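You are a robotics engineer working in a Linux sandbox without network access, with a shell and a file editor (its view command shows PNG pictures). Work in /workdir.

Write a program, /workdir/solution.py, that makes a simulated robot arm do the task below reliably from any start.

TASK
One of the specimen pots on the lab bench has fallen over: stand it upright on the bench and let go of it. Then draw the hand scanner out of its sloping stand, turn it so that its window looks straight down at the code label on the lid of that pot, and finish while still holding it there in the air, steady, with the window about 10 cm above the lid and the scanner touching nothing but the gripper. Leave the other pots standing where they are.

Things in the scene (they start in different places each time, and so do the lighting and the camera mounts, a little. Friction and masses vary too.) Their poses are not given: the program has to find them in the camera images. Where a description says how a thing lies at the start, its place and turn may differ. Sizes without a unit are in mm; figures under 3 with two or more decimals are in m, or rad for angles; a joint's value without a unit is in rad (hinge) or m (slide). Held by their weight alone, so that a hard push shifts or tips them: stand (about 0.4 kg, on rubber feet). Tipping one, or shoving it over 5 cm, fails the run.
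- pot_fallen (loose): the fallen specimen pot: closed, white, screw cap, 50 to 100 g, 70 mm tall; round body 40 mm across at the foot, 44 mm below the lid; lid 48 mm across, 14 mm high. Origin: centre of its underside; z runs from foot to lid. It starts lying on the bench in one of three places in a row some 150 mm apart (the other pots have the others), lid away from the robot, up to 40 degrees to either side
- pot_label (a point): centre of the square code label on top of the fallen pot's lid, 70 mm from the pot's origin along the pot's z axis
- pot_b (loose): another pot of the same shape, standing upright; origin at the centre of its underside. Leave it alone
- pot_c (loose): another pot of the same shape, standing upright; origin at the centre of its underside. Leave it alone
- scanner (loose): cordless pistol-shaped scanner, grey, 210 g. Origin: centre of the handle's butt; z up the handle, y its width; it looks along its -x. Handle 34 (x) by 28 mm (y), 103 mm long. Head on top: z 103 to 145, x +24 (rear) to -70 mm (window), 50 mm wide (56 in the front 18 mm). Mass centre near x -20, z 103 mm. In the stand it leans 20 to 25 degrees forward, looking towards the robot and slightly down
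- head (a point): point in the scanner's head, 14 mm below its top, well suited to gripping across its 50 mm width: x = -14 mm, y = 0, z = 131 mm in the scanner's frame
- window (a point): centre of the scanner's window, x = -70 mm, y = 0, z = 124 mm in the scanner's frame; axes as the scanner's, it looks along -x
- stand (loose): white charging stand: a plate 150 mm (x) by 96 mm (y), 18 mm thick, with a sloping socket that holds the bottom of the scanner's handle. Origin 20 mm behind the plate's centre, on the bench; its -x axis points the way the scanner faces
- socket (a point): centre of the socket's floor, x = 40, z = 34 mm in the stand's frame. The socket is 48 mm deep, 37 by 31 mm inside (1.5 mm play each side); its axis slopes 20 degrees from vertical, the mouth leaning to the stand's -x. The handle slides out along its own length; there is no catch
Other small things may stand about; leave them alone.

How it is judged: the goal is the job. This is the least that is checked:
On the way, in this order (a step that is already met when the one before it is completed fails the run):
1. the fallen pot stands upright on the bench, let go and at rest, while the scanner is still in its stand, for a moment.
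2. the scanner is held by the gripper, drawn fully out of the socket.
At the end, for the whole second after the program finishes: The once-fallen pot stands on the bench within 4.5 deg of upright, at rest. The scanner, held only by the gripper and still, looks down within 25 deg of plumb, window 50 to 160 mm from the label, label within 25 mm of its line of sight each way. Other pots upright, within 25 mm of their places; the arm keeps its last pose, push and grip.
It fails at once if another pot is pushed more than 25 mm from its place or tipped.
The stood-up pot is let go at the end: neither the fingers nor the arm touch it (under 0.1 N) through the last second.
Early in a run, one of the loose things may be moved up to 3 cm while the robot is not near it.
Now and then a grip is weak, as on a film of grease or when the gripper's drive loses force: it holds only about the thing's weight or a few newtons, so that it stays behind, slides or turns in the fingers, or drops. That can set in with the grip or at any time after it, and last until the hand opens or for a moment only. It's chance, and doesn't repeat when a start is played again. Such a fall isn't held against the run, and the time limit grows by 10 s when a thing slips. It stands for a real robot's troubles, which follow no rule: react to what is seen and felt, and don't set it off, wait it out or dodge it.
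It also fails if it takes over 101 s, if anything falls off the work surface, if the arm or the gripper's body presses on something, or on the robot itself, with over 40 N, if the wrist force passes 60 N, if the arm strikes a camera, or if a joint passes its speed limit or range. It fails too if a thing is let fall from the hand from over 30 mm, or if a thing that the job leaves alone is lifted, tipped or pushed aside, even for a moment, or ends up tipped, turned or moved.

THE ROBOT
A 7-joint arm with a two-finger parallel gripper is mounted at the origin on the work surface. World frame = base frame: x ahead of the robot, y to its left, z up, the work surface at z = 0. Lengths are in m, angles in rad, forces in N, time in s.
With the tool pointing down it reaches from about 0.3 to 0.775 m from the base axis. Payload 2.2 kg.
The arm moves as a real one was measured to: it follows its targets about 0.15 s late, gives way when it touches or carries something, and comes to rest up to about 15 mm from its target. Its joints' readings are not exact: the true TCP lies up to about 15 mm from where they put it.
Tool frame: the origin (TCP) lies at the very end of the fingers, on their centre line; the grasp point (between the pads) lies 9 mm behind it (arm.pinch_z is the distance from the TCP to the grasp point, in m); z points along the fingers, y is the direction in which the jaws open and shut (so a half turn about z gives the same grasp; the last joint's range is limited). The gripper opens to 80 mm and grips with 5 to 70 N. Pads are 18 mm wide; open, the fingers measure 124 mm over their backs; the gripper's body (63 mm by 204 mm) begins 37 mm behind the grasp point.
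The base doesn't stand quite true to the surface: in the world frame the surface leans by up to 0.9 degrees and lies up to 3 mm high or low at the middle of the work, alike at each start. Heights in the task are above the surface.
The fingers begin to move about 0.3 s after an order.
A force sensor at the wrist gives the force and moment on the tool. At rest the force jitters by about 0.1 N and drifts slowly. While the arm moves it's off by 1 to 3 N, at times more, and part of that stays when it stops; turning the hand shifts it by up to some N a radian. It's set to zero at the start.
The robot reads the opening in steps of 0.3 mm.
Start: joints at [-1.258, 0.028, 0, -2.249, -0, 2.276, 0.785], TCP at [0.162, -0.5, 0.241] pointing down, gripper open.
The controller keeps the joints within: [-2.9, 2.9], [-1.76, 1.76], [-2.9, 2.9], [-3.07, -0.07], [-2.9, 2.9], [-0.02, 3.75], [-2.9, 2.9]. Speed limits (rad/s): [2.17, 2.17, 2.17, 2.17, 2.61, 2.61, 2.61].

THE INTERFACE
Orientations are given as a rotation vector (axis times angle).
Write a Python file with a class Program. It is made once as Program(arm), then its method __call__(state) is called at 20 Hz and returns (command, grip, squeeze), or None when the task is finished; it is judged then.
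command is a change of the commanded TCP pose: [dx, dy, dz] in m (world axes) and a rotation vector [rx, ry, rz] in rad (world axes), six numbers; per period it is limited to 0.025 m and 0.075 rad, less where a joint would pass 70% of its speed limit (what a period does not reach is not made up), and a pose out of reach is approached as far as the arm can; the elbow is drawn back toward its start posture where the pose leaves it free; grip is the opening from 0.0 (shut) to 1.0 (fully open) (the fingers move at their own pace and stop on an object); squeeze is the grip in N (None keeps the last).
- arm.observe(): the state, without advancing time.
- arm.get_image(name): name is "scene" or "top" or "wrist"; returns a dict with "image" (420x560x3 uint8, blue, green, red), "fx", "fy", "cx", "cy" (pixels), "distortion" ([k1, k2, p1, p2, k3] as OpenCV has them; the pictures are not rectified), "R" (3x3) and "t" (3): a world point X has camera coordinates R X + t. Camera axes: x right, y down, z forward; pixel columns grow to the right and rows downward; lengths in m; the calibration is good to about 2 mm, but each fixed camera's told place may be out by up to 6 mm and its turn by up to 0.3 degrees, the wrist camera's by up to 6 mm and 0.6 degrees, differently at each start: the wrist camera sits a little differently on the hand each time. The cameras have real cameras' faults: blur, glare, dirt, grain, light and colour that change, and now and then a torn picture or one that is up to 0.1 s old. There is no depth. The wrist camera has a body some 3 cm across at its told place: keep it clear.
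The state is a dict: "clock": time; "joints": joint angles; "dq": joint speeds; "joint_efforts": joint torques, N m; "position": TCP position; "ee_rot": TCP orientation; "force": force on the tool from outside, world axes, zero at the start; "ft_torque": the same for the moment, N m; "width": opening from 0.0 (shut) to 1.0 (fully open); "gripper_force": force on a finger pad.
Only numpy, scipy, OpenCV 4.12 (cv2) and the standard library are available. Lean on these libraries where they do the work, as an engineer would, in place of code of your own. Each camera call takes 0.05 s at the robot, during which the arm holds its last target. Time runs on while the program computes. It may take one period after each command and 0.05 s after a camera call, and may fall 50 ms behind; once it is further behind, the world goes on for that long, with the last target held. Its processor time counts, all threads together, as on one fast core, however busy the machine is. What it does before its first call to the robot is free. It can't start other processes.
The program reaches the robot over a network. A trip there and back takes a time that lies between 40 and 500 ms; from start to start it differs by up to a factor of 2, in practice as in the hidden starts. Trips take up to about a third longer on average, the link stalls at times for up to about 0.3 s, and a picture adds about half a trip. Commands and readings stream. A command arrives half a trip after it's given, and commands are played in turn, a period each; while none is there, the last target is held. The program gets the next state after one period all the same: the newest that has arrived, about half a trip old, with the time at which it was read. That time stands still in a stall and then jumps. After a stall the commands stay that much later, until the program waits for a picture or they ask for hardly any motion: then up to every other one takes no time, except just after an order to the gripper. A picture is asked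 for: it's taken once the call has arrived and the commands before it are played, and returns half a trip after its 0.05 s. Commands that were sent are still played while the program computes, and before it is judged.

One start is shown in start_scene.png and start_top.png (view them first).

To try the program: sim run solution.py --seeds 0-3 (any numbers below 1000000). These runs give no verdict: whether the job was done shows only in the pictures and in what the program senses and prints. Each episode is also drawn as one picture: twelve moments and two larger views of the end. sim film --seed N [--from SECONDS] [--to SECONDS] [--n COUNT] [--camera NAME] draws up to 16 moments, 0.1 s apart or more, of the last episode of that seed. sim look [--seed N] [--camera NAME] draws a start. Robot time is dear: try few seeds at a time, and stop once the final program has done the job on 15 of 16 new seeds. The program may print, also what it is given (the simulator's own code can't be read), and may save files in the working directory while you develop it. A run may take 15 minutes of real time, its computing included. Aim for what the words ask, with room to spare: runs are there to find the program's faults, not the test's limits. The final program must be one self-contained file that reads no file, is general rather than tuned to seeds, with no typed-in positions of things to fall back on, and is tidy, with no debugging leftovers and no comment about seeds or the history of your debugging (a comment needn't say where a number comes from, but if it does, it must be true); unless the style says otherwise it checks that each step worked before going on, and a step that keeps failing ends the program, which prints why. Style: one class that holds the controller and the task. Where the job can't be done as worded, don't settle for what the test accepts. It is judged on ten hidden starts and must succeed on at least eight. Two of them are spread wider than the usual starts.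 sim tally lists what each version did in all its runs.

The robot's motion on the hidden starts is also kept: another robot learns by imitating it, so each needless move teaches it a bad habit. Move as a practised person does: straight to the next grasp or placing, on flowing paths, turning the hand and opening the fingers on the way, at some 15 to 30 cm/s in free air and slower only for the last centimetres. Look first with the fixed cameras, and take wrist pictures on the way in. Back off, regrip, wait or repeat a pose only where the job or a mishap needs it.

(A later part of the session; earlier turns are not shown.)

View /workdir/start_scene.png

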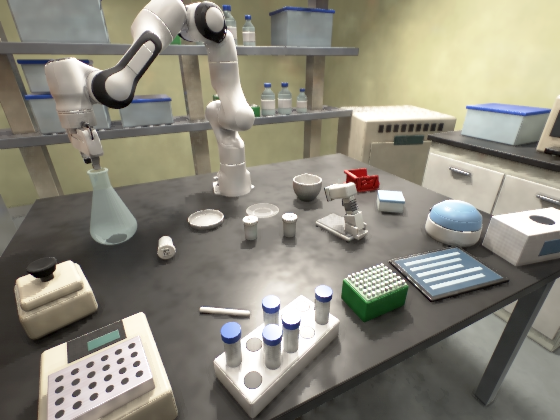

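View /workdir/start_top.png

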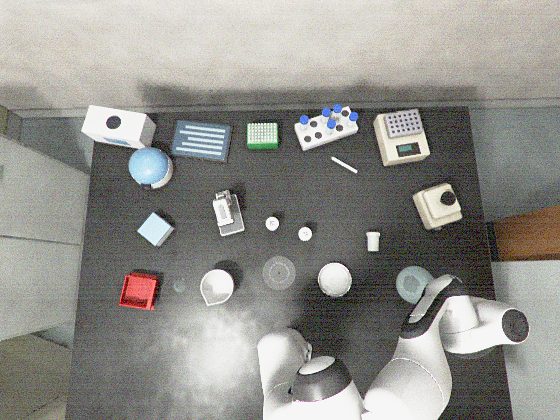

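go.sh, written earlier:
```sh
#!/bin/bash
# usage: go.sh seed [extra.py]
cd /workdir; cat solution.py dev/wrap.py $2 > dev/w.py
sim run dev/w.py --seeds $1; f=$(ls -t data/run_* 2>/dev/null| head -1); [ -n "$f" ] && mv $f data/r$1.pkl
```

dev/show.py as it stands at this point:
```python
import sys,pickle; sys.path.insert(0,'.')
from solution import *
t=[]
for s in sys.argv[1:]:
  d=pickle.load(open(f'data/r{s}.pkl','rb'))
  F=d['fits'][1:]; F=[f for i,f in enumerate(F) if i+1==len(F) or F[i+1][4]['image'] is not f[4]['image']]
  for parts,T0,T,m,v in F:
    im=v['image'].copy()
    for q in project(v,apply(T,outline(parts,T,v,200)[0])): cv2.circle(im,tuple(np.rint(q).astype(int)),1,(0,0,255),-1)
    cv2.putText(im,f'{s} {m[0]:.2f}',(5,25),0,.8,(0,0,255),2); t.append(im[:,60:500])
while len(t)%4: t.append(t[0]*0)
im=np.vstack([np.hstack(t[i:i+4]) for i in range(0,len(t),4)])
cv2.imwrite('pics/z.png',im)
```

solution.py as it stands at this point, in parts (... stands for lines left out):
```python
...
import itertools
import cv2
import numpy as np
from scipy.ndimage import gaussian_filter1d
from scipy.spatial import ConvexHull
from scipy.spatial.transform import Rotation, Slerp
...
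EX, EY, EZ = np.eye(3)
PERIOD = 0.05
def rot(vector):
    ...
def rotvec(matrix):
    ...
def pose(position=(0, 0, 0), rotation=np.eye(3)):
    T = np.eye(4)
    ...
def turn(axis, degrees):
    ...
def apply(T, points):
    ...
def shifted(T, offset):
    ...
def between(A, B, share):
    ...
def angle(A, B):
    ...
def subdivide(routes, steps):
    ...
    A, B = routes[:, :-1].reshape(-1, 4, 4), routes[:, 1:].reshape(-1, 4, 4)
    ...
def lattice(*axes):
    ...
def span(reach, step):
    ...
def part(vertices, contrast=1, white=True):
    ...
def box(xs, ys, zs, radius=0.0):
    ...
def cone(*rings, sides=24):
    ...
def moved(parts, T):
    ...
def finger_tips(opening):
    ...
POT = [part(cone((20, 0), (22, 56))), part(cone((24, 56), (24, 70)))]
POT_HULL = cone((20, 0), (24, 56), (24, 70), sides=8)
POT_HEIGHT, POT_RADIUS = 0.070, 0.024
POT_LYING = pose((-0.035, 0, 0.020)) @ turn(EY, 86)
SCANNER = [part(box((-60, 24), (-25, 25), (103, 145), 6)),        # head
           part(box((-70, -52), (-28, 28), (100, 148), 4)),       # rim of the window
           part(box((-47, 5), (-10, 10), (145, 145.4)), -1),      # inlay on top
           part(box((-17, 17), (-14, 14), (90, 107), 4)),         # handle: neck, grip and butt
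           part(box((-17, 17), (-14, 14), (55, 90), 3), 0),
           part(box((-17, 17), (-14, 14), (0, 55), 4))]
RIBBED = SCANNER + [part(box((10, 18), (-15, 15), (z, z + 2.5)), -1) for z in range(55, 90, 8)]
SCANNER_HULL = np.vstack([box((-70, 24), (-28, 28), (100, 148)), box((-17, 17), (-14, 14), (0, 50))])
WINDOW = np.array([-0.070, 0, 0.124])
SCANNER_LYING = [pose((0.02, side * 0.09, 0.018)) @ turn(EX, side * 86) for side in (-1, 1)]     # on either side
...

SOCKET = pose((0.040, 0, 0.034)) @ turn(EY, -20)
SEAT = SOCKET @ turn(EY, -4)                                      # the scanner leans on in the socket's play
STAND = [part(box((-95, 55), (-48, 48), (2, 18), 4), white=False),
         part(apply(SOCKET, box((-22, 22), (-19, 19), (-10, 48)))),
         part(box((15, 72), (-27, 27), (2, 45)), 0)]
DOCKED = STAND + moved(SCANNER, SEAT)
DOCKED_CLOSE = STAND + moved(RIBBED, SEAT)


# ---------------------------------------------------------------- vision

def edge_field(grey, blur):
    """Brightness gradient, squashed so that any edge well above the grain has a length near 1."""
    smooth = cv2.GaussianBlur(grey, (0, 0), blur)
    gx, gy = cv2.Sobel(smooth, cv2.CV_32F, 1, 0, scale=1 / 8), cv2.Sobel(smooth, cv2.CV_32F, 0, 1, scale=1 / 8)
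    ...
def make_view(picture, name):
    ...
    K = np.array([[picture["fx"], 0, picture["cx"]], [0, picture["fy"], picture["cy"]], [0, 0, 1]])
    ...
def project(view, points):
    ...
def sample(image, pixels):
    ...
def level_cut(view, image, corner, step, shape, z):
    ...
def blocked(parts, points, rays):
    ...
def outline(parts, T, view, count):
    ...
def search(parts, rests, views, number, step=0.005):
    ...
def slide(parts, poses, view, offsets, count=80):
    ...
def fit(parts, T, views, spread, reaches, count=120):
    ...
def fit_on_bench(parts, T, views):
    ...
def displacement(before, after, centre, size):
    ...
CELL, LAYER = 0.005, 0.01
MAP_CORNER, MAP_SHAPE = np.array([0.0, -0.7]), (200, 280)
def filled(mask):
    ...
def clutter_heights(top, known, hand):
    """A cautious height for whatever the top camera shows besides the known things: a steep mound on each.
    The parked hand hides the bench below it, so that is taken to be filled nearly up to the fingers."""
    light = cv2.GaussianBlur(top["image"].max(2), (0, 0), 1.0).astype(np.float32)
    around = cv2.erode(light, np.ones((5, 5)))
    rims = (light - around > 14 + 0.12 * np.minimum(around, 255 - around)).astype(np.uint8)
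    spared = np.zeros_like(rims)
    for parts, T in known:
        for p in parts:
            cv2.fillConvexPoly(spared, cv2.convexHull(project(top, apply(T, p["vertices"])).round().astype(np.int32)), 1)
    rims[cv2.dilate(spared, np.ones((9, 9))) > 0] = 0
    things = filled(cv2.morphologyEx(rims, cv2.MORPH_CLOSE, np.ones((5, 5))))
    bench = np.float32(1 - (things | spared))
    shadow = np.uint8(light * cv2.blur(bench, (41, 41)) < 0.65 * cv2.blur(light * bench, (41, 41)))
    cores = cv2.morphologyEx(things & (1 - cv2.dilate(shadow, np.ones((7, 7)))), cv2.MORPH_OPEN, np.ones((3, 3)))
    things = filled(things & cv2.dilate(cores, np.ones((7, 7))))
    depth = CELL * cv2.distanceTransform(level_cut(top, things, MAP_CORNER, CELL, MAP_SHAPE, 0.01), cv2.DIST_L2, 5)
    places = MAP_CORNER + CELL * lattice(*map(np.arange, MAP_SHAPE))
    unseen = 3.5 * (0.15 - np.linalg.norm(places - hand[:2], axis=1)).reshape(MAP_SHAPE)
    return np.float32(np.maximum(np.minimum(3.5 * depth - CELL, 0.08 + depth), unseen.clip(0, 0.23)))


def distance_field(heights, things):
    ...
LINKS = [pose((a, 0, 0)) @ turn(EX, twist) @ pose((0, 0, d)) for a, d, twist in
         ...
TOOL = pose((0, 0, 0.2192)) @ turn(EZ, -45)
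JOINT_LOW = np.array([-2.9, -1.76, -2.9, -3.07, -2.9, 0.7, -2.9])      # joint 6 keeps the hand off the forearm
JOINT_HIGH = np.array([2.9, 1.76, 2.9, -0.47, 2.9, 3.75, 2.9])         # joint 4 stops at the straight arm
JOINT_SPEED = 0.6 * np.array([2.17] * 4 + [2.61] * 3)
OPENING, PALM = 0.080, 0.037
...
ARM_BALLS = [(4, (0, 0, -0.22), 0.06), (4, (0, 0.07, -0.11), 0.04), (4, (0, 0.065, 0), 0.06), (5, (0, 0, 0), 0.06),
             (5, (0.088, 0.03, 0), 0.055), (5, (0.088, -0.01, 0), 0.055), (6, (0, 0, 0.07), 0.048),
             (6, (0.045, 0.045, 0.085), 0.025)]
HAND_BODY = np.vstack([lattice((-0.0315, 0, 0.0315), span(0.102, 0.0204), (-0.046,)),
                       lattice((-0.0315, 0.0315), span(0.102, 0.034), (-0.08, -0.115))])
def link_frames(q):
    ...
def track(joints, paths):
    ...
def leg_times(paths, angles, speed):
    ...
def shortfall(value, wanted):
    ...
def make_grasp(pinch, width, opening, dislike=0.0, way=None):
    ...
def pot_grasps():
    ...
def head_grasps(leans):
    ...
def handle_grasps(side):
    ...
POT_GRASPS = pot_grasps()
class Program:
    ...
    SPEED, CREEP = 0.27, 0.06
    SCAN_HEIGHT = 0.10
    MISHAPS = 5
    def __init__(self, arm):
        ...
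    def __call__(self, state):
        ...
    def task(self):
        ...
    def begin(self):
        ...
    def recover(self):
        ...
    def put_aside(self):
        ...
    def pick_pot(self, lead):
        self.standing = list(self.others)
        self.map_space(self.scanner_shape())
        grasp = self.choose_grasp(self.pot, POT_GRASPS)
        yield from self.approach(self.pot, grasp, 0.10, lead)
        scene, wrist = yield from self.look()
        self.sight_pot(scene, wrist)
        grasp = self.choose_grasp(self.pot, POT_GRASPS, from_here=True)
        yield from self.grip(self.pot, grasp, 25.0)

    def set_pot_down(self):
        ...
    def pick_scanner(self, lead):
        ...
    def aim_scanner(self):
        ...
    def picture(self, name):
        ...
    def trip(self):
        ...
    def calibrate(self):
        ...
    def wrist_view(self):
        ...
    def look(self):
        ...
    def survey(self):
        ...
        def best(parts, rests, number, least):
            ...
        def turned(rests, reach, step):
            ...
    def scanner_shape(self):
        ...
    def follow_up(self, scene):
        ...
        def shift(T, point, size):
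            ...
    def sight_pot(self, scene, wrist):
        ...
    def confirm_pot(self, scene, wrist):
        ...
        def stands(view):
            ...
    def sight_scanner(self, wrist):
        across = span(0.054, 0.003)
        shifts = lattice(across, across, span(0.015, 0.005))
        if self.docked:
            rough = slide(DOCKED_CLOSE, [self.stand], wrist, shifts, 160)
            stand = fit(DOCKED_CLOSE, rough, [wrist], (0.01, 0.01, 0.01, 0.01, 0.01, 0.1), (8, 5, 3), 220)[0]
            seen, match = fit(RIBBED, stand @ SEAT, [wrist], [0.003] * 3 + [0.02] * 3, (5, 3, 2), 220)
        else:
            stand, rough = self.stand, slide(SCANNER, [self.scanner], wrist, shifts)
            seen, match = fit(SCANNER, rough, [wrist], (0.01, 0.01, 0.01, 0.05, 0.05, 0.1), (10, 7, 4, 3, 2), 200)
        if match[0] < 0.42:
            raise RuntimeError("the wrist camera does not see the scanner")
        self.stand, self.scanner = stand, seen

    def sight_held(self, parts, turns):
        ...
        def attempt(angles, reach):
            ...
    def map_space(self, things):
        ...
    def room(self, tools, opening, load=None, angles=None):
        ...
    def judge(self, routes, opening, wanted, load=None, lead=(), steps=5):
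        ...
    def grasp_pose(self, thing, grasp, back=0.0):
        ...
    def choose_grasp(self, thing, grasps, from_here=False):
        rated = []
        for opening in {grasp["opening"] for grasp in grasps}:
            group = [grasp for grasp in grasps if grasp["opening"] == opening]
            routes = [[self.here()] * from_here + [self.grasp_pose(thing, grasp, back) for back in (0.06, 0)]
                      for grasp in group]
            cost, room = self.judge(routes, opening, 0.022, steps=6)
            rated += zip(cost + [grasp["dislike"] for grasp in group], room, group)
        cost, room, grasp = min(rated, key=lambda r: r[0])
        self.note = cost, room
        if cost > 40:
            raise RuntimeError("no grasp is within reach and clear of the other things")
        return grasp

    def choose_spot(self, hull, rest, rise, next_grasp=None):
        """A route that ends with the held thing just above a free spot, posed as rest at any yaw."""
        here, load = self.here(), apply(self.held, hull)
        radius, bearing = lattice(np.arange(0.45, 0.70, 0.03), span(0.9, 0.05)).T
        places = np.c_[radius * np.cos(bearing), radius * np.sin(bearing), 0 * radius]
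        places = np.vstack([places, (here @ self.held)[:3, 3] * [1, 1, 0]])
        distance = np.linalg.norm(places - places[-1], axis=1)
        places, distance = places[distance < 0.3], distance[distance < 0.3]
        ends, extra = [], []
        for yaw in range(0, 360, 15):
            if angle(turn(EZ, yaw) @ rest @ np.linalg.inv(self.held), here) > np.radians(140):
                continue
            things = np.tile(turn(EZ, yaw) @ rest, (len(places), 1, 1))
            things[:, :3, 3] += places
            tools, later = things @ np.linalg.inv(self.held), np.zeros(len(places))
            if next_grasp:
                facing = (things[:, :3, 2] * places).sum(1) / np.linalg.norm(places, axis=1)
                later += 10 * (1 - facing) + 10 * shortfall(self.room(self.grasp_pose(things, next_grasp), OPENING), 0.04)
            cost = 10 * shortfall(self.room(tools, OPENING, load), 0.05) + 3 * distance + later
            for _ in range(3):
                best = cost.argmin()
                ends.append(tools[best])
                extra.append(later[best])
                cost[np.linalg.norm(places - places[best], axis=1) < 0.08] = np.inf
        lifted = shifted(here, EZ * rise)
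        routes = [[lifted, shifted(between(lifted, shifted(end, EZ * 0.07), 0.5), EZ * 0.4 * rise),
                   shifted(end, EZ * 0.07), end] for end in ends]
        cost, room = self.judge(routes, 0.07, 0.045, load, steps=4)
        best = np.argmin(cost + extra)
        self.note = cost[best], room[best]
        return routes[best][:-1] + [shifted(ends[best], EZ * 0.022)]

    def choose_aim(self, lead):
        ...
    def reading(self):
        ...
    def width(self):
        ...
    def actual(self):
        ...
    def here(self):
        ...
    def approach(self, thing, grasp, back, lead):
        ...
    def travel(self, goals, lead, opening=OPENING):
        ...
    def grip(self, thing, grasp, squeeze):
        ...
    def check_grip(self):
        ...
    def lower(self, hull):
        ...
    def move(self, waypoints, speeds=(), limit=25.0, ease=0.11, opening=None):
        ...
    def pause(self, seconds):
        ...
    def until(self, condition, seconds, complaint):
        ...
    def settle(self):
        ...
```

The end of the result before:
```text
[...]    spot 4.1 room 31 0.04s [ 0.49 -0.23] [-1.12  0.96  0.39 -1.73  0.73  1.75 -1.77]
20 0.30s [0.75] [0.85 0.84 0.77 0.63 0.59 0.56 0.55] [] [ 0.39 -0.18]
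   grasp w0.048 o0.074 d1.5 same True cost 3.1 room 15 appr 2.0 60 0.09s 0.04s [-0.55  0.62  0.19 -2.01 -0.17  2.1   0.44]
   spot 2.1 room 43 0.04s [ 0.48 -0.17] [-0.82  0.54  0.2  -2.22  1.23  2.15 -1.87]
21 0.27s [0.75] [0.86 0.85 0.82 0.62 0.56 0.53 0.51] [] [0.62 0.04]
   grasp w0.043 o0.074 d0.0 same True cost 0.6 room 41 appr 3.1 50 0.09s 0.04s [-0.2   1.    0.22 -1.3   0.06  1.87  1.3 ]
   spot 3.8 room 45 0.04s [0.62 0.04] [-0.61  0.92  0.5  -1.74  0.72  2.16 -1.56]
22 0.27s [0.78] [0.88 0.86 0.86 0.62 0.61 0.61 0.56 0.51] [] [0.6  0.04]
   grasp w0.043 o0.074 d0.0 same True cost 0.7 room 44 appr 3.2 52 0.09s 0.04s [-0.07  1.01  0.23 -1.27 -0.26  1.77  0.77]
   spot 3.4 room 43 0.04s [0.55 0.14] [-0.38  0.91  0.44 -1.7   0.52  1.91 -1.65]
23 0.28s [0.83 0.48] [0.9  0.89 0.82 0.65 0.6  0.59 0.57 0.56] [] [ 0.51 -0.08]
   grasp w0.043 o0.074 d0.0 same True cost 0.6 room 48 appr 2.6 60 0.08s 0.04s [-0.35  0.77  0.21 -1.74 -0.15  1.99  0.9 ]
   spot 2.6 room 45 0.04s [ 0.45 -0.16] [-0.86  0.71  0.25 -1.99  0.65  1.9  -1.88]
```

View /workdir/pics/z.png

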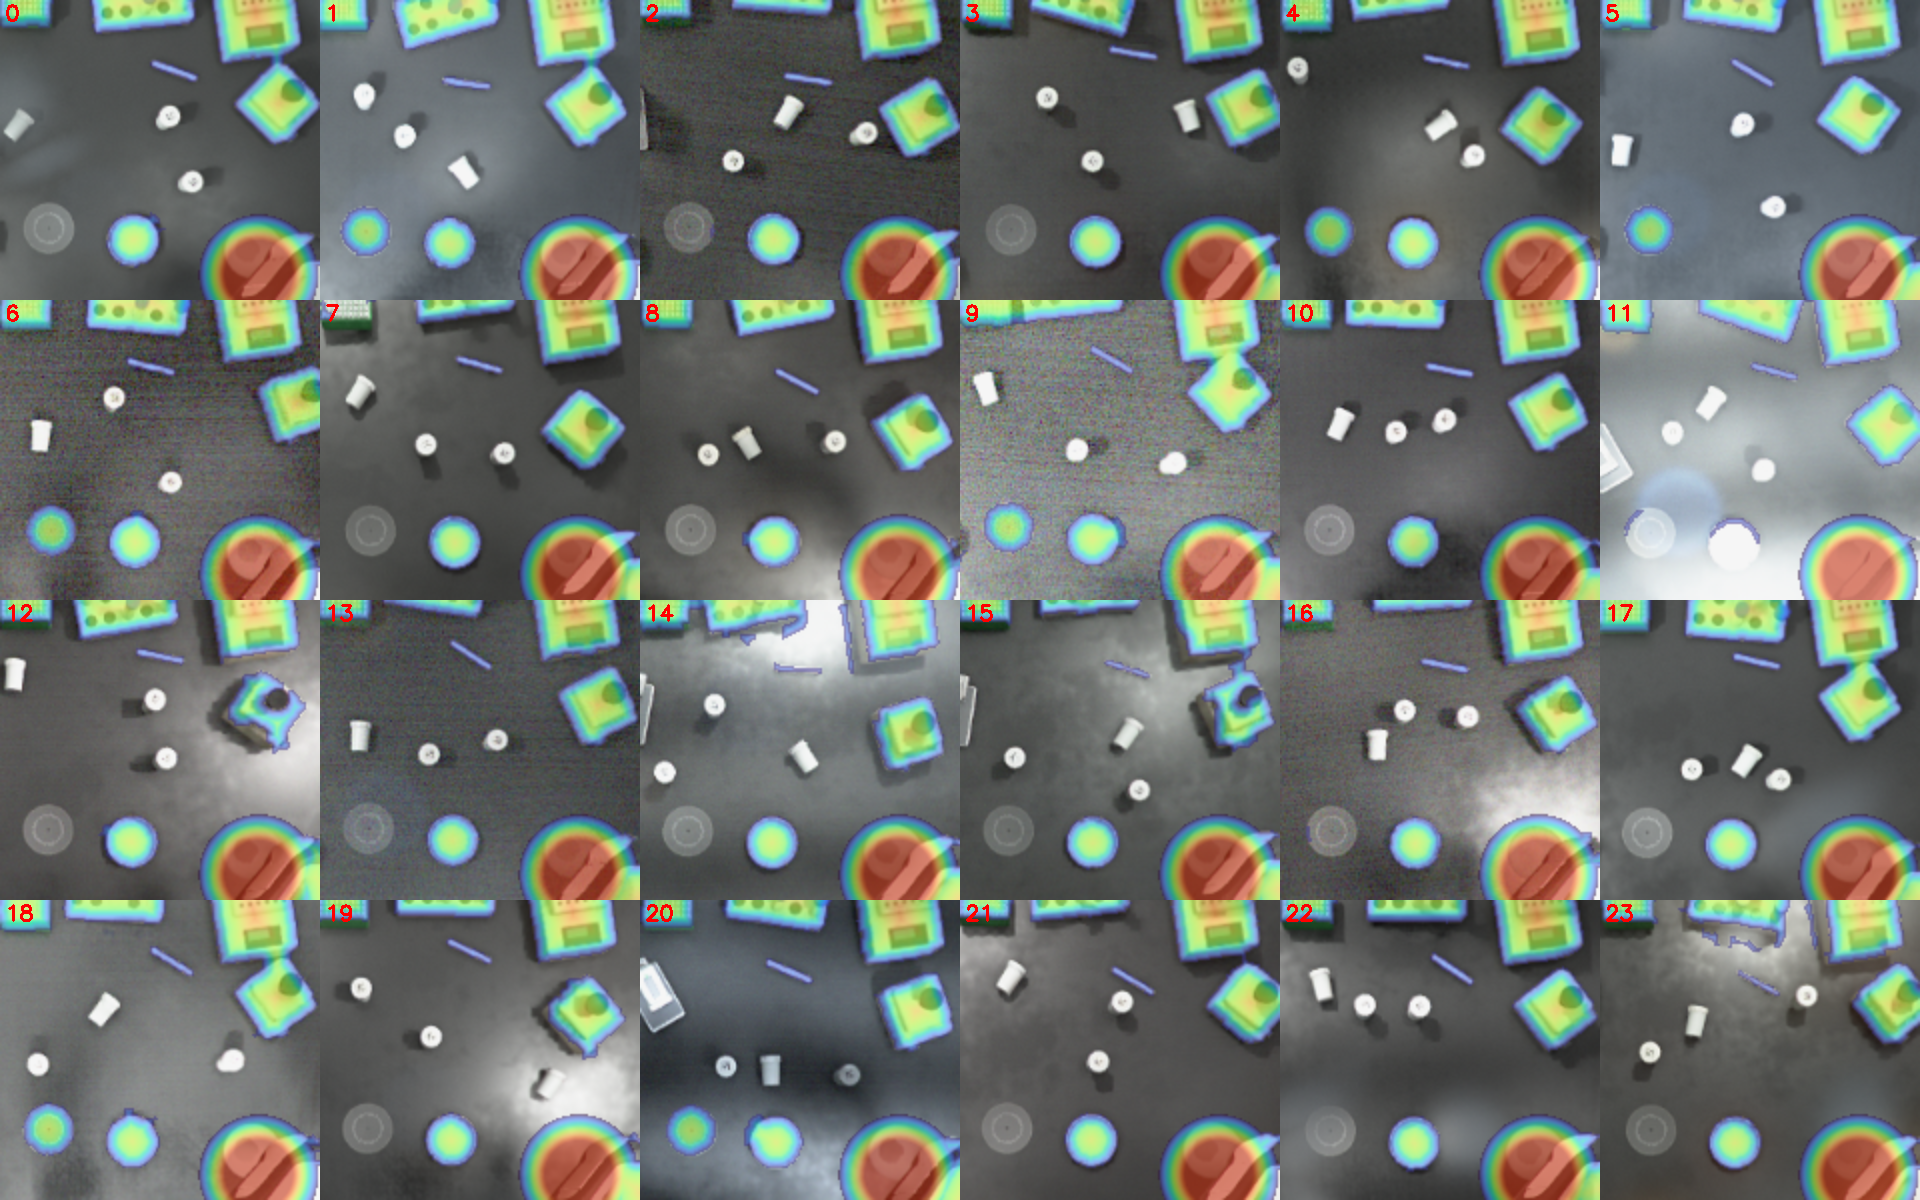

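```bash
cd /workdir; python3 - <<'E'
s=open('solution.py').read()
s=s.replace("things = filled(things & cv2.dilate(cores, np.ones((7, 7))))","things = filled(things & cv2.dilate(cores, np.ones((13, 13))))")
s=s.replace('''        yield from self.approach(self.pot, grasp, 0.10, lead)
        scene, wrist = yield from self.look()
        self.sight_pot(scene, wrist)
        grasp = self.choose_grasp(self.pot, POT_GRASPS, from_here=True)
''','''        for lead in (lead, [self.here()]):
            yield from self.approach(self.pot, grasp, 0.10, lead)
            self.sight_pot(*(yield from self.look()))
            planned, grasp = grasp, self.choose_grasp(self.pot, POT_GRASPS, from_here=True)
            if angle(planned["pinch"], grasp["pinch"]) < 0.6:
                break
''').replace("for lead in (lead, [self.here()]):\n            yield from self.approach(self.pot, grasp, 0.10, lead)","for lead in (lead, []):\n            yield from self.approach(self.pot, grasp, 0.10, lead)")
s=s.replace('rated += zip(cost + [grasp["dislike"] for grasp in group], room, group)','rated += zip(cost + 10 * shortfall(room, 0.011) + [grasp["dislike"] for grasp in group], room, group)')
open('solution.py','w').write(s)
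E
for s in 8 16 9 4; do dev/go.sh $s; done; python3 dev/show.py 8 16
```

```text
seed 8: ran (31.19 s, 0.54 s of it while the program computed)
  peaks (forces smoothed over 0.04 s; joint_speed as a share of its limit): {'wrist_N': 8.9, 'joint_speed': 0.63}
  printed:
    1.00 survey pot [ 458.8 -137.6] up False docked True stand [544.4 295.2] trip 0.32 [[0.81], [0.87, 0.86, 0.83, 0.61, 0.61, 0.58, 0.54, 0.52], []]
    1.23 grasp w70 o80 dis 6.0 cost 6.4 room 45
    4.94 pot offset [ 1.4 -4.4 -0. ] m 0.90 moves [[0.0, 0.0], [0.0, 0.0], [14.0, 2.0], [0.0, 0.0]]
    4.94 grasp w48 o74 dis 1.5 cost 4.6 room 15
    7.88 pot offset [ 1.2 -7.4  1.3] m 0.77 moves [[-2.0, 0.0], [0.0, 0.0], [0.0, 0.0], [0.0, 0.0]]
    7.88 grasp w48 o74 dis 1.5 cost 3.8 room 13
    11.74 closed w 47.1 g 25 err [-0.2 -0.3  0.3] F [ 0.8  0.3 -0.2]
    11.74 spot [ 475.8 -129.3] cost 1.8 room 40
    14.89 held pinch [-0.5 -0.1 62.8] -> [ 1.2 -0.1 60. ] [0.1 0.3 0.3] [0.88] sag [1.3 0.9 4.9]
    17.07 lowered; touch z -0.8 tilt 1.4
    17.07 grasp w50 o80 dis 0.0 cost 0.2 room 63
    21.19 confirm [0.79]
    21.19 scanner d [ 0.9 -0.7  3.5] seat [-0.7  0.5 -0.3] [0.1 0.1 0.3] m 0.59
    24.39 closed w 49.3 g 59 err [-1.3  0.  -0.4] F [-0.5  0.2  2.9]
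    24.39 aim cost 4.3 room 23
    28.73 held pinch [ -1.1  -0.  125.3] -> [ -1.9  -0.2 121. ] [ 1.1  0.7 -0.8] [0.73] sag [-3.1 -1.9  6. ]
    28.73 end
seed 8 drawn, picture: /workdir/pics/film_27_8.png
1 run
seed 16: ran (29.72 s, 0.52 s of it while the program computed)
  peaks (forces smoothed over 0.04 s; joint_speed as a share of its limit): {'wrist_N': 12.53, 'joint_speed': 0.62}
  printed:
    1.11 survey pot [449.6 -92.7] up False docked True stand [589.4 364.9] trip 0.36 [[0.77], [0.81, 0.79, 0.77, 0.6, 0.59, 0.58, 0.53], []]
    1.45 grasp w43 o74 dis 1.5 cost 5.0 room 11
    5.25 pot offset [ 1.2 -6.3  1.8] m 0.80 moves [[0.0, 0.0], [0.0, 0.0], [-4.0, -18.0], [0.0, 0.0]]
    5.25 grasp w43 o74 dis 1.5 cost 4.9 room 11
    8.48 closed w 42.0 g 25 err [ 0.3 -0.7  1.1] F [ 0.   0.3 -0. ]
    8.48 spot [ 383.2 -227.7] cost 4.1 room 29
    12.49 held pinch [-1.   0.2 39.5] -> [-0.1  0.2 37.7] [0.3 0.7 0.1] [0.8] sag [-2.9  0.6  5.8]
    14.96 lowered; touch z -3.4 tilt 1.4
    14.96 grasp w50 o80 dis 0.0 cost 0.2 room 64
    19.53 confirm [0.61]
    19.53 scanner d [ 5.9 -2.9  5.7] seat [-0.7  0.5 -0.3] [0.1 0.1 0.3] m 0.57
    22.55 closed w 49.3 g 60 err [ 0.2  0.5 -1.5] F [-0.1  0.5 -0. ]
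    22.55 aim cost 4.5 room 22
    27.07 held pinch [ -0.3  -0.  123.6] -> [ -0.6  -0.  119.6] [ 0.8  1.3 -0.7] [0.71] sag [-1.7 -2.3  6.4]
    27.07 end
seed 16 drawn, picture: /workdir/pics/film_28_16.png
1 run
seed 9: ran (27.75 s, 0.46 s of it while the program computed)
  peaks (forces smoothed over 0.04 s; joint_speed as a share of its limit): {'wrist_N': 8.82, 'joint_speed': 0.62}
  printed:
    1.07 survey pot [583.7  69.1] up False docked True stand [662.3 311.8] trip 0.38 [[0.53], [0.82, 0.82, 0.76, 0.63, 0.6, 0.56, 0.56], []]
    1.37 grasp w43 o74 dis 0.0 cost 0.7 room 45
    5.72 pot offset [  3.4 -13.4   6.2] m 0.74 moves [[0.0, 0.0], [0.0, 0.0], [18.0, 8.0], [0.0, 0.0]]
    5.72 grasp w43 o74 dis 0.0 cost 0.5 room 27
    8.95 closed w 42.3 g 25 err [0.1 0.  0.3] F [-0.1  0.4 -0.2]
    8.95 spot [628.8   4.7] cost 2.5 room 45
    12.34 held pinch [-2.8  0.  40.7] -> [-1.5  0.1 40.6] [0.4 0.3 0.1] [0.79] sag [-0.9  1.7  4.7]
    14.49 lowered; touch z -3.1 tilt 0.9
    14.49 grasp w50 o80 dis 0.4 cost 0.7 room 64
    18.04 confirm [0.5, 0.79]
    18.04 scanner d [0.4 0.1 2.6] seat [-0.3  0.3 -0.2] [ 0.2 -0.1 -0.2] m 0.59
    21.30 closed w 49.0 g 60 err [-1.3 -0.9  0.9] F [-0.5  0.3  0.9]
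    21.30 aim cost 4.1 room 21
    24.98 held pinch [ -0.7  -0.  126.5] -> [  4.5  -0.7 125.7] [-0.3  3.6 -0.5] [0.55] sag [ 1.3 -0.4  6.4]
    24.98 end
seed 9 drawn, picture: /workdir/pics/film_29_9.png
1 run
seed 4: ran (26.01 s, 0.42 s of it while the program computed)
  peaks (forces smoothed over 0.04 s; joint_speed as a share of its limit): {'wrist_N': 8.34, 'joint_speed': 0.63}
  printed:
    0.69 survey pot [ 508.1 -223.5] up False docked True stand [601.1 301.3] trip 0.24 [[0.76, 0.5], [0.82, 0.75, 0.7, 0.63, 0.59, 0.52, 0.51], []]
    0.90 grasp w48 o74 dis 1.5 cost 3.7 room 13
    4.34 pot offset [  6.  -11.9   2.5] m 0.78 moves [[0.0, 0.0], [-2.0, 0.0], [0.0, 0.0], [0.0, 0.0]]
    4.34 grasp w48 o74 dis 1.5 cost 3.8 room 13
    7.73 closed w 47.1 g 25 err [ 0.3 -0.3  0.1] F [ 0.3 -0.   0.1]
    7.73 spot [504.7 -95.8] cost 4.1 room 42
    11.45 held pinch [-0.3  0.1 63.5] -> [ 0.7 -0.4 64.2] [0.2 1.3 0.2] [0.81] sag [2.2 0.6 4.9]
    13.26 lowered; touch z -1.3 tilt 0.9
    13.26 grasp w50 o80 dis 0.0 cost 0.4 room 64
    17.40 confirm [0.39, 0.56, 0.9]
    17.40 scanner d [ 7.6 -0.2  5.9] seat [-0.6  0.2 -0.2] [-0.1  0.2  0.1] m 0.50
    20.39 closed w 49.0 g 60 err [ 0.   0.3 -0. ] F [0.4 0.2 0.3]
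    20.39 aim cost 3.9 room 21
    23.88 held pinch [  0.4   0.  125. ] -> [ -2.4  -0.2 122.7] [ 0.4  0.7 -0.5] [0.74] sag [-1.9 -0.9  6.8]
    23.88 end
seed 4 drawn, picture: /workdir/pics/film_30_4.png
1 run
```

```bash
cd /workdir; cat > dev/ev.py <<'E'
"""independent end-state measurement from the fixed cameras + checks on the other things"""
import sys,pickle; sys.path.insert(0,'.')
from solution import *
np.set_printoptions(precision=1,suppress=True,linewidth=200)
tiles=[]
for s in sys.argv[1:]:
    d=pickle.load(open(f'data/r{s}.pkl','rb'))
    V=[make_view(p,n) for p,n in zip(d['fin'],('top','scene'))]
    if d['held'] is None: print(s,'nothing held'); continue
    S=d['here']@d['held']; g=span(.021,.003)
    L=lattice(g,g,span(.012,.003)); sc=0
    for v in V:
        p,n=outline(SCANNER,S,v,150); sc=sc+(sample(v['coarse'],project(v,apply(S,p)+L[:,None]))*n).sum((1,2))
    for v in V: v['shift']=.7
    S2,m=fit(SCANNER,shifted(S,L[sc.argmax()]),V,[.01]*3+[.02]*3,(2,2,1.5),200)
    P=slide(POT,[d['pot']],V[1],lattice(g,g,[0])); P,mp=fit(POT,P,V[1:],(.01,.01,.001,.001,.001,.001),(3,2,1.5))
    w=apply(np.linalg.inv(S2),apply(P,EZ*.07))-WINDOW
    print(s,'label in window frame (dist,y,z)',w*1e3,'tilt %.1f'%np.degrees(np.arccos(S2[2,0])),'scanner d',(apply(S2,WINDOW)-apply(S,WINDOW))*1e3,m*100,'pot d',(P-d['pot'])[:2,3]*1e3,mp*100)
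    row=[]
    for k,v in enumerate(V):
        im=cv2.resize(v['image'],None,fx=2,fy=2,interpolation=cv2.INTER_CUBIC)
        for parts,T in((SCANNER,S2),(POT,P)):
            for q in project(v,apply(T,outline(parts,T,v,60)[0])): cv2.circle(im,tuple(np.rint(q*2+.5).astype(int)),1,(0,0,255),-1)
        c=(project(v,apply(P,EZ*.13))*2).astype(int); im=cv2.getRectSubPix(im,(310,300),(float(c[0]),float(c[1]))); cv2.putText(im,s,(5,20),0,.7,(0,0,255),2); row.append(im)
    tiles.append(np.hstack(row))
while len(tiles)%3: tiles.append(tiles[0]*0)
cv2.imwrite('pics/e.png',np.vstack([np.hstack(tiles[i:i+3]) for i in range(0,len(tiles),3)]))
E
python3 dev/ev.py 13 8 16 9 4; python3 dev/show.py 8 16 9 4
```

View /workdir/pics/e.png

View /workdir/pics/z.png

```text
13 label in window frame (dist,y,z) [-103.   -10.8   -7.2] tilt 1.0 scanner d [-11.  -27.    3.2] [39. 38.] pot d [ -1.7 -20. ] [27.]
8 label in window frame (dist,y,z) [-87.2 -14.3  15.2] tilt 1.0 scanner d [-5.   1.4 -7.8] [62.2 43.6] pot d [18.3 -7. ] [77.2]
16 label in window frame (dist,y,z) [-83.1  -2.3  20.8] tilt 0.4 scanner d [-14.8   8.6 -12.2] [13. 40.] pot d [9.2 3.6] [59.9]
9 label in window frame (dist,y,z) [-101.2    6.8   -8.6] tilt 0.7 scanner d [  1.5 -13.5  12. ] [48.4 42.3] pot d [-1.5 -1.8] [59.]
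4 label in window frame (dist,y,z) [-102.3  -10.     0.2] tilt 0.6 scanner d [-5.3 -1.7  3.1] [61.7 45. ] pot d [ 2.4 -2.6] [34.5]
```

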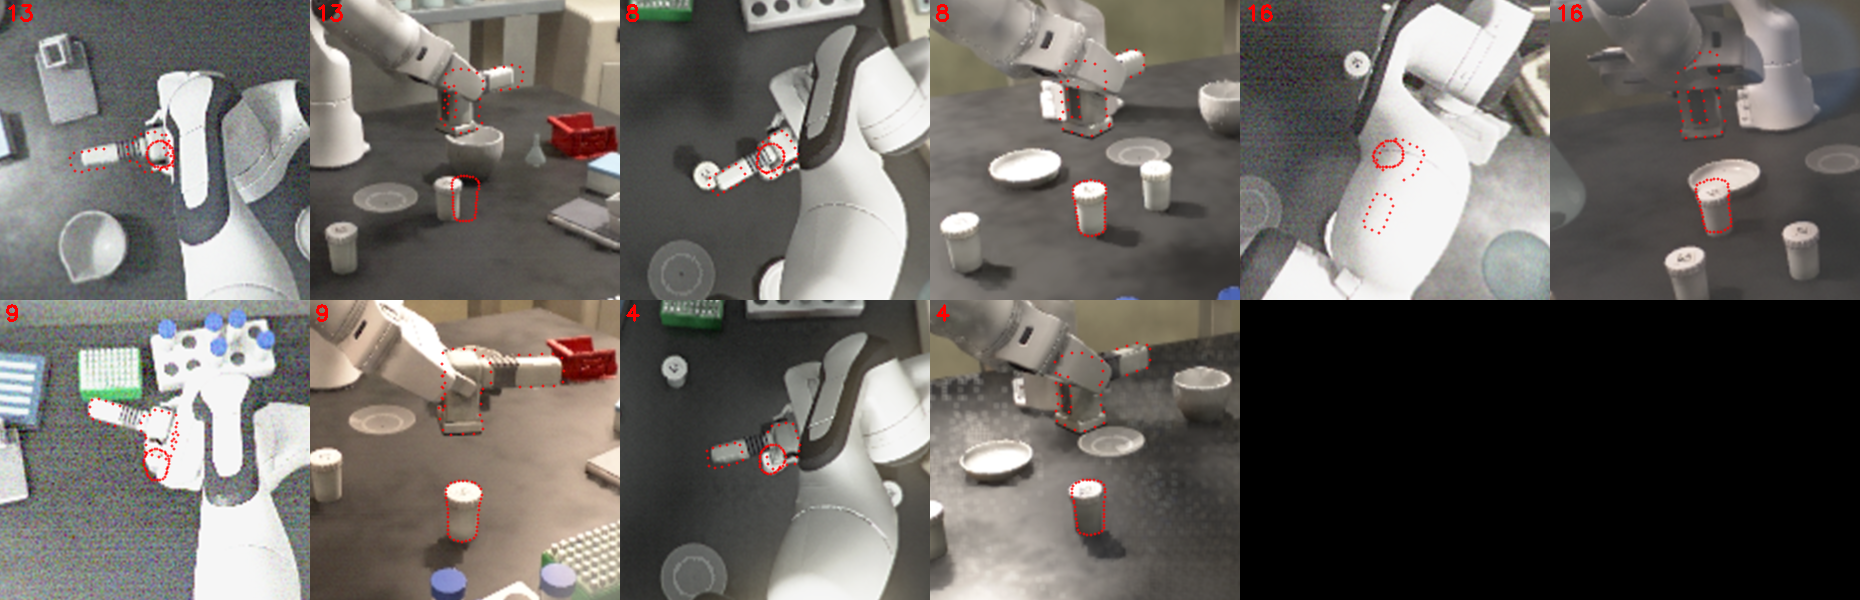

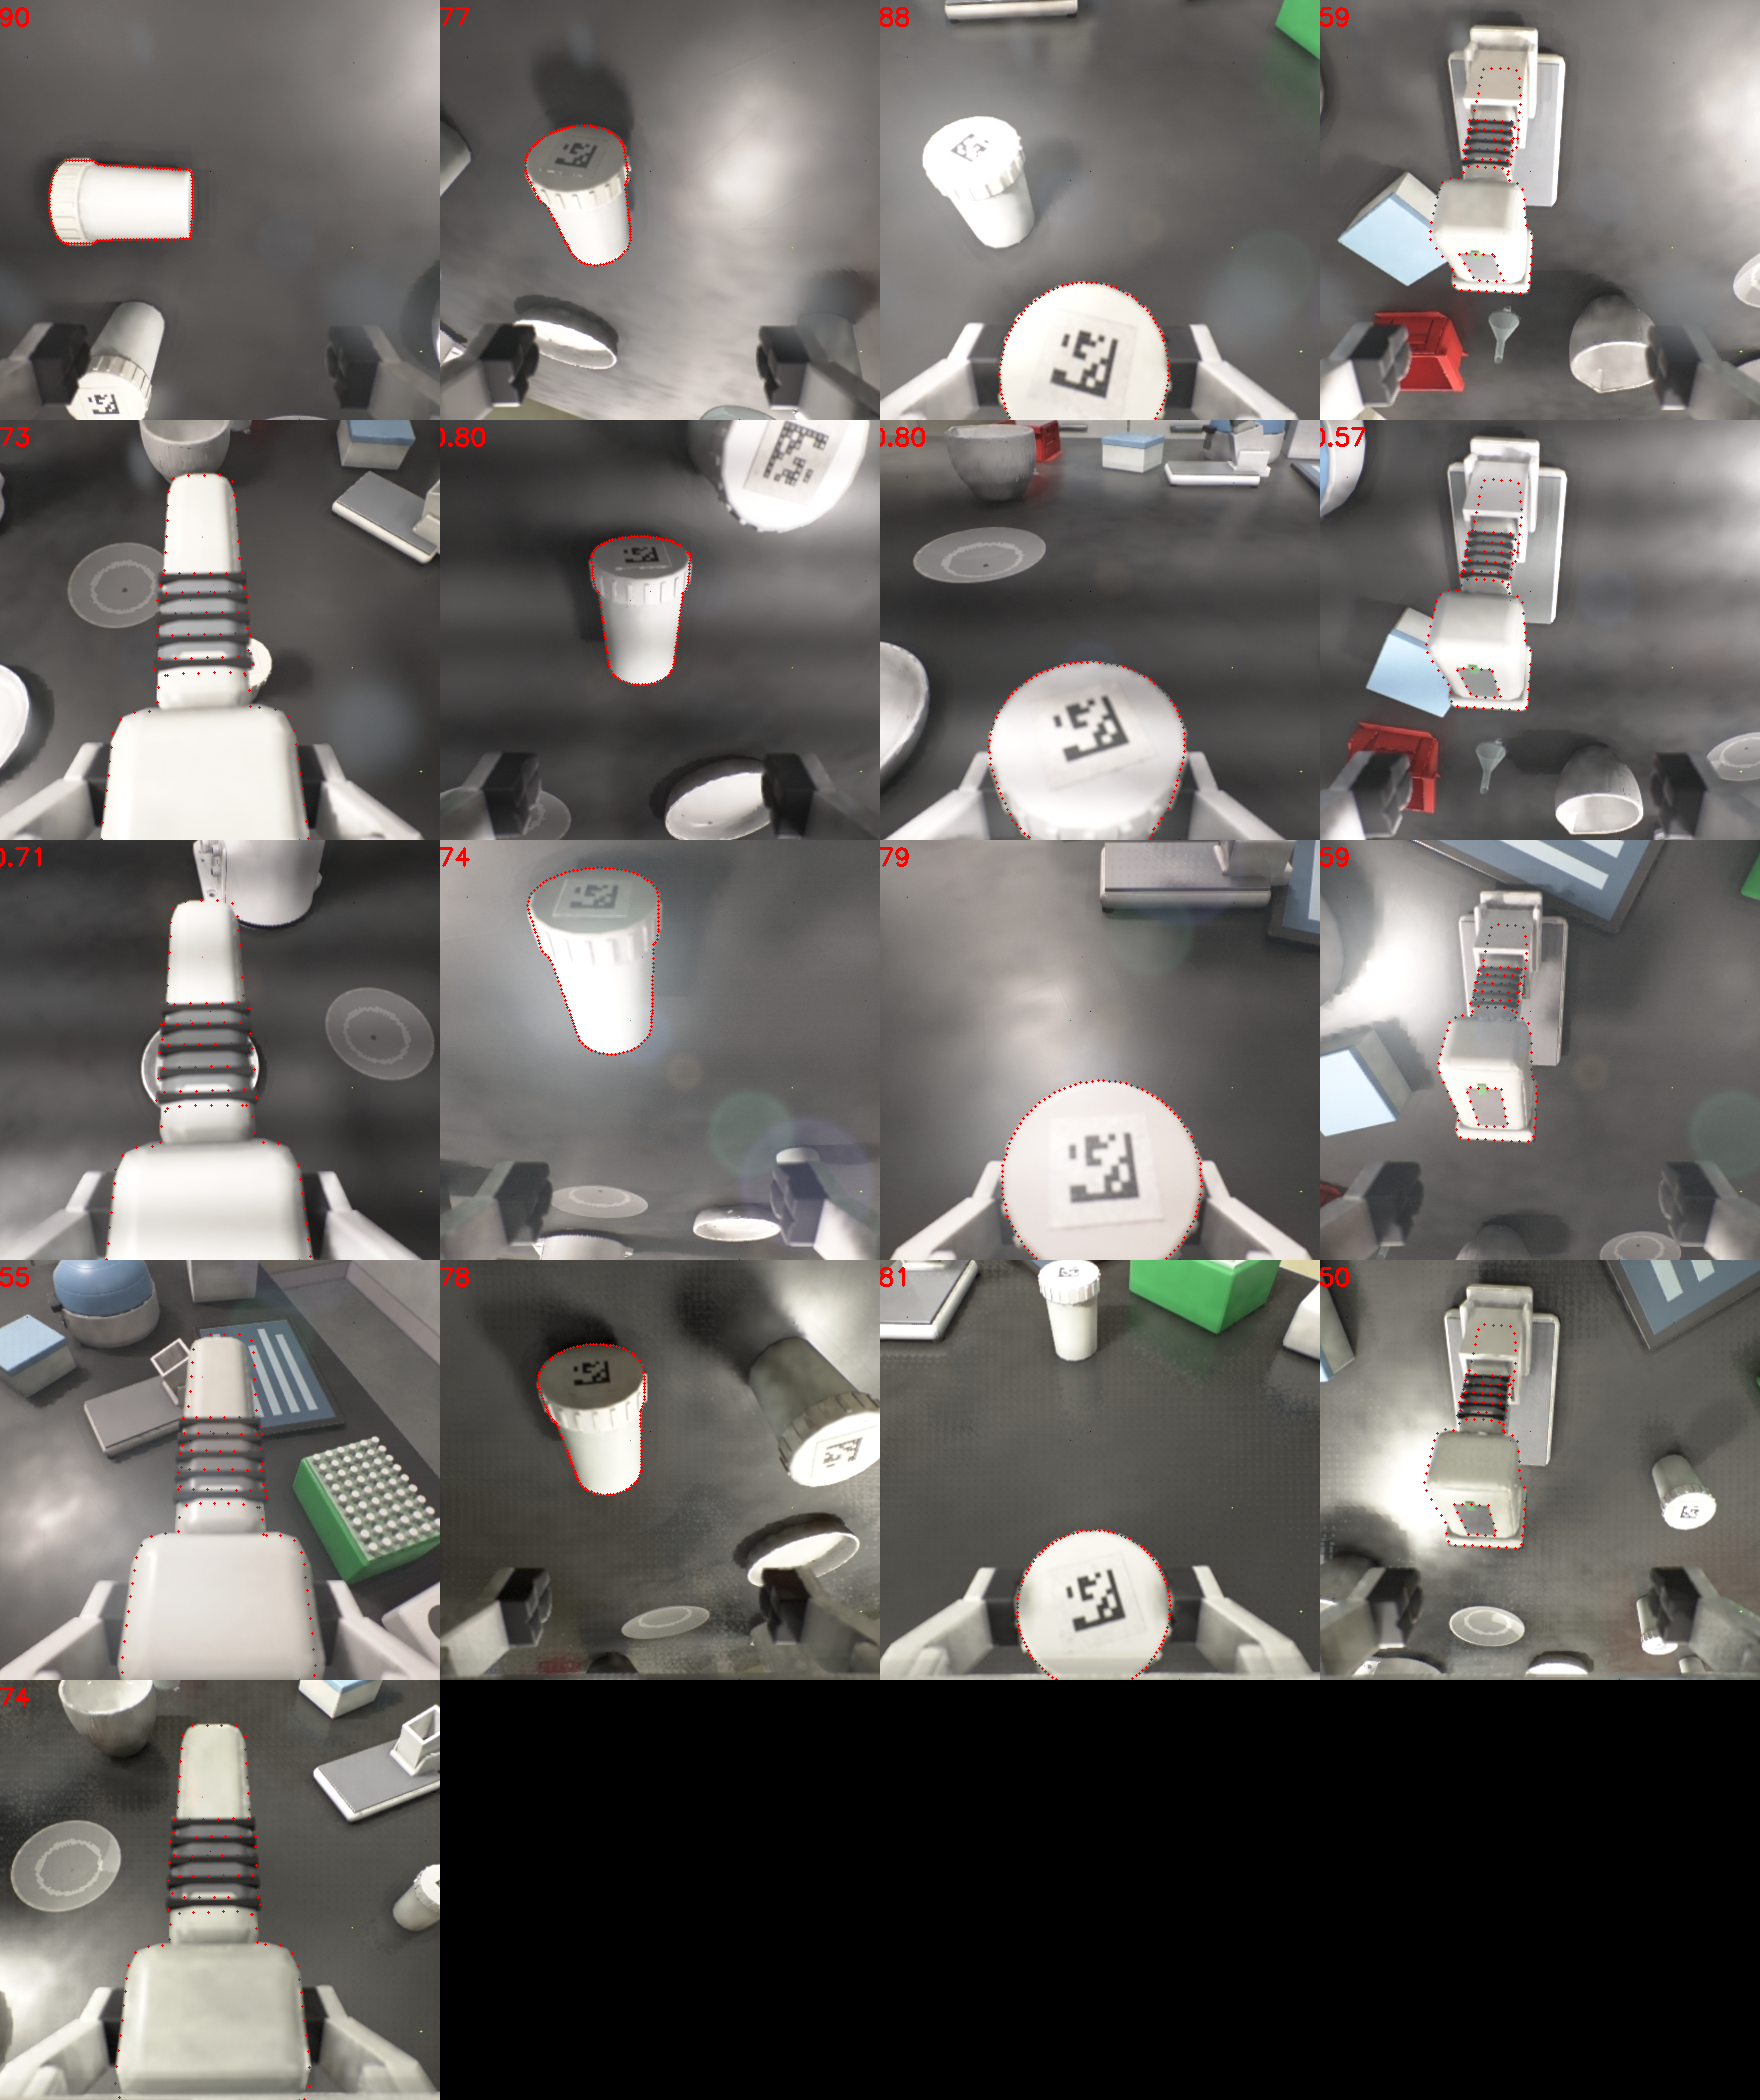

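```bash
cd /workdir; python3 - <<'E'
s=open('solution.py').read()
s=s.replace("DOCKED_CLOSE = STAND + moved(RIBBED, SEAT)\n","DOCKED_CLOSE = STAND + moved(RIBBED, SEAT)\nSEATED = RIBBED + [dict(p, contrast=0) for p in moved(STAND[1:], np.linalg.inv(SEAT))]\n")
s=s.replace("fit(RIBBED, stand @ SEAT, [wrist]","fit(SEATED, stand @ SEAT, [wrist]")
s=s.replace("shifted(ends[best], EZ * 0.022)","shifted(ends[best], EZ * 0.018)")
open('solution.py','w').write(s)
E
cat > dev/x_side.py <<'E'
_Q=Program
class Program(_Q):
    def aim_scanner(s):
        yield from _Q.aim_scanner(s)
        S=s.actual()@s.held; h=s.here(); y=h[:3,1]*np.sign(h[:3,1]@h[:3,3])*-1
        if abs(y[2])>.5: return
        yield from s.move([shifted(h,.13*y-.04*h[:3,2]*[1,1,0])]); yield from s.pause(.4)
        v=s.wrist_view(); g=span(.03,.003)
        P,m=fit(POT,slide(POT,[s.pot],v,lattice(g,g,[0])),[v],(.01,.01,.002,.001,.001,.001),(5,3,2))
        s.say('CHECK label in window frame',(apply(np.linalg.inv(S),apply(P,EZ*.07))-WINDOW)*1e3,'pot d',(P-s.pot)[:3,3]*1e3,m*100)
E
for s in 3 19 1 6; do dev/go.sh $s dev/x_side.py; done; python3 dev/show.py 3 19
```

```text
seed 3: ran (44.43 s, 0.78 s of it while the program computed)
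  peaks (forces smoothed over 0.04 s; joint_speed as a share of its limit): {'wrist_N': 12.29, 'joint_speed': 0.63}
  printed:
    1.12 survey pot [ 522.1 -428.3] up False docked True stand [571.8 314.6] trip 0.40 [[0.72], [0.88, 0.88, 0.85, 0.63, 0.63, 0.61], []]
    1.44 grasp w48 o74 dis 1.5 cost 12.5 room 5
    4.94 pot offset [-1.2 -9.2  6.2] m 0.91 moves [[0.0, 0.0], [0.0, 0.0], [20.0, -8.0], [0.0, 0.0]]
    4.94 grasp w70 o80 dis 6.0 cost 8.1 room 28
    7.96 pot offset [-3.8 -8.6  2.4] m 0.91 moves [[0.0, 0.0], [0.0, 0.0], [0.0, 0.0], [0.0, 0.0]]
    7.96 grasp w70 o80 dis 6.0 cost 6.5 room 28
    11.03 closed w 69.3 g 25 err [-0.1  0.7  0.7] F [-0.4 -0.   0.1]
    11.03 spot [ 537.4 -328.7] cost 1.0 room 51
    14.75 lowered; touch z -0.2 tilt 87.0
    14.75 grasp w43 o74 dis 0.0 cost 0.5 room 47
    17.85 pot offset [  6.  -11.7   4.1] m 0.86 moves [[6.0, -2.0], [0.0, 0.0], None, [0.0, 0.0]]
    17.85 grasp w43 o74 dis 0.0 cost 0.4 room 48
    21.66 closed w 42.0 g 25 err [ 0.8  0.5 -0.4] F [-0.1 -0.  -0.2]
    21.66 spot [ 422.3 -282.6] cost 2.4 room 43
    25.21 held pinch [-2.1  0.  41. ] -> [-3.3 -0.5 39.8] [0.5 1.1 0.1] [0.83] sag [-1.7  1.5  3.7]
    27.61 lowered; touch z -7.0 tilt 1.9
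    27.61 grasp w50 o80 dis 0.0 cost 0.3 room 64
    31.94 confirm [0.86]
    31.94 scanner d [-3.3  5.4  1.9] seat [-0.6  0.6 -0.2] [ 0.3  0.2 -0.1] m 0.74
    35.27 closed w 49.3 g 60 err [-1.2  0.2 -1.8] F [-0.3  0.1  0.8]
    35.27 aim cost 3.0 room 32
    39.92 held pinch [ -1.7  -0.  124. ] -> [ -3.   -0.3 119.9] [ 0.4  0.5 -0.4] [0.72] sag [-1.9 -1.9  6. ]
    41.77 CHECK label in window frame [-94.8  11.4   0.1] pot d [  0.5 -10.3   1.6] [67.3]
    41.77 end
seed 3 drawn, picture: /workdir/pics/film_31_3.png
1 run
seed 19: ran (38.58 s, 0.62 s of it while the program computed)
  peaks (forces smoothed over 0.04 s; joint_speed as a share of its limit): {'wrist_N': 10.89, 'joint_speed': 0.65}
  printed:
    0.87 survey pot [ 357.8 -410.2] up False docked True stand [541.6 341.4] trip 0.28 [[0.82, 0.45], [0.88, 0.86, 0.67, 0.62, 0.59, 0.58, 0.55, 0.52], []]
    1.28 grasp w70 o80 dis 6.0 cost 6.6 room 18
    4.42 pot offset [-10.6 -12.   -0.3] m 0.89 moves [[0.0, 0.0], [0.0, 0.0], [0.0, 0.0], [0.0, 0.0]]
    4.42 grasp w70 o80 dis 6.0 cost 6.8 room 18
    7.12 closed w 69.6 g 25 err [-0.5  0.1  1.1] F [ 0.1  0.  -0.2]
    7.12 spot [ 405.8 -308.7] cost 0.9 room 40
    10.43 lowered; touch z 0.0 tilt 87.1
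    10.43 grasp w43 o74 dis 0.0 cost 0.5 room 45
    13.45 pot offset [-10.6 -12.   -2.5] m 0.81 moves [[0.0, 0.0], [0.0, 0.0], [16.0, 36.0], [0.0, 0.0]]
    13.45 grasp w43 o74 dis 0.0 cost 0.4 room 30
    18.10 closed w 42.3 g 29 err [ 3.6 -2.3 -3.8] F [ 0.   0.1 -0.1]
    18.10 spot [ 463.9 -213.9] cost 2.4 room 49
    21.52 held pinch [ 1.6 -0.  44.6] -> [ 3.6  0.3 43.2] [0.1 0.6 0.3] [0.84] sag [ 2.3 -0.2  5.8]
    23.25 lowered; touch z 1.3 tilt 1.5
    23.25 grasp w50 o80 dis 0.0 cost 0.3 room 63
    27.37 confirm [0.81]
    27.37 scanner d [20.2 -5.2  8.6] seat [-1.2  0.4 -0.5] [0.1 0.2 0.2] m 0.71
    30.42 closed w 49.3 g 60 err [-1.2  0.4 -1.8] F [-0.5  0.2  0.4]
    30.42 aim cost 2.7 room 31
    34.51 held pinch [ -1.3  -0.  123.8] -> [ -2.1   0.1 119.7] [ 0.6  1.3 -0.5] [0.72] sag [-2.3 -2.6  6.3]
    36.27 CHECK label in window frame [-96.9  20.  -17.5] pot d [-21.6  -7.6  -1. ] [74.]
    36.27 end
seed 19 drawn, picture: /workdir/pics/film_32_19.png
1 run
seed 1: ran (28.76 s, 0.47 s of it while the program computed)
  peaks (forces smoothed over 0.04 s; joint_speed as a share of its limit): {'wrist_N': 8.71, 'joint_speed': 0.62}
  printed:
    0.88 survey pot [ 386.7 -236.7] up False docked True stand [561.7 330.1] trip 0.31 [[0.61], [0.81, 0.73, 0.7, 0.56, 0.53], []]
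    1.22 grasp w43 o74 dis 0.0 cost 0.4 room 39
    4.54 pot offset [  7.  -16.5   1.7] m 0.81 moves [[0.0, 0.0], [0.0, 0.0], [0.0, 0.0], [0.0, 0.0]]
    4.54 grasp w43 o74 dis 0.0 cost 0.4 room 39
    7.52 closed w 42.0 g 25 err [ 0.4 -1.2  1.6] F [-0.2  0.8  0.1]
    7.52 spot [ 461.  -218.8] cost 1.8 room 45
    10.55 held pinch [-4.1  0.  40.4] -> [-6.2 -0.2 38.4] [0.5 1.5 0.2] [0.84] sag [0.7 1.1 5.2]
    12.63 lowered; touch z -3.6 tilt 2.4
    12.63 grasp w50 o80 dis 0.0 cost 0.2 room 64
    17.12 confirm [0.59, 0.0, 0.88]
    17.12 scanner d [ 3.5 -0.6  3.7] seat [-0.2  0.9 -0.2] [ 0.4 -0.  -0.3] m 0.56
    20.25 closed w 49.3 g 60 err [-1.4  0.2 -1.2] F [-0.3  0.1  2.1]
    20.25 aim cost 4.8 room 21
    24.60 held pinch [ -1.6  -0.  124.7] -> [ -1.7  -0.2 120.4] [ 0.3  1.1 -0.6] [0.69] sag [-3.  -2.1  5.6]
    26.35 CHECK label in window frame [-97.8  12.3   0.6] pot d [-3.8 -7.5 -2.7] [68.5]
    26.35 end
seed 1 drawn, picture: /workdir/pics/film_33_1.png
1 run
seed 6: ran (29.67 s, 0.58 s of it while the program computed)
  peaks (forces smoothed over 0.04 s; joint_speed as a share of its limit): {'wrist_N': 10.7, 'joint_speed': 0.62}
  printed:
    0.85 survey pot [470.4  48.7] up False docked True stand [629.9 289.6] trip 0.32 [[0.69, 0.45], [0.83, 0.68, 0.68, 0.56, 0.55, 0.55, 0.54, 0.54], []]
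    1.23 grasp w43 o74 dis 0.0 cost 0.7 room 48
    5.20 pot offset [ 6.4 -8.5  2. ] m 0.65 moves [[0.0, 0.0], [0.0, 0.0], [0.0, 0.0], [0.0, 0.0]]
    5.20 grasp w43 o74 dis 0.0 cost 0.5 room 48
    9.07 closed w 42.3 g 25 err [ 0.2 -0.3  0. ] F [-0.7  0.2  0.8]
    9.07 spot [477.7  53. ] cost 2.5 room 46
    12.66 held pinch [-2.5  0.  40.8] -> [-0.6 -0.2 39.4] [ 0.4 -0.1  0.5] [0.85] sag [0.7 0.9 4.5]
    14.50 lowered; touch z -0.0 tilt 1.6
    14.50 grasp w50 o80 dis 0.0 cost 0.3 room 64
    18.54 confirm [0.59, 0.72]
    18.54 scanner d [ 1.  -2.   6.3] seat [-1.   0.8 -0.3] [ 0.3  0.3 -0.9] m 0.54
    21.71 closed w 49.0 g 60 err [-0.1 -0.6  1. ] F [-0.6  0.1  2.4]
    21.71 aim cost 4.0 room 22
    25.55 held pinch [  0.6   0.  126. ] -> [  0.7  -0.5 123. ] [ 0.2  3.4 -0.6] [0.64] sag [2.2 2.4 5.6]
    27.34 CHECK label in window frame [-97.4  -1.6  -0.5] pot d [-2.   0.9 -2.1] [62.5]
    27.34 end
seed 6 drawn, picture: /workdir/pics/film_34_6.png
1 run
```

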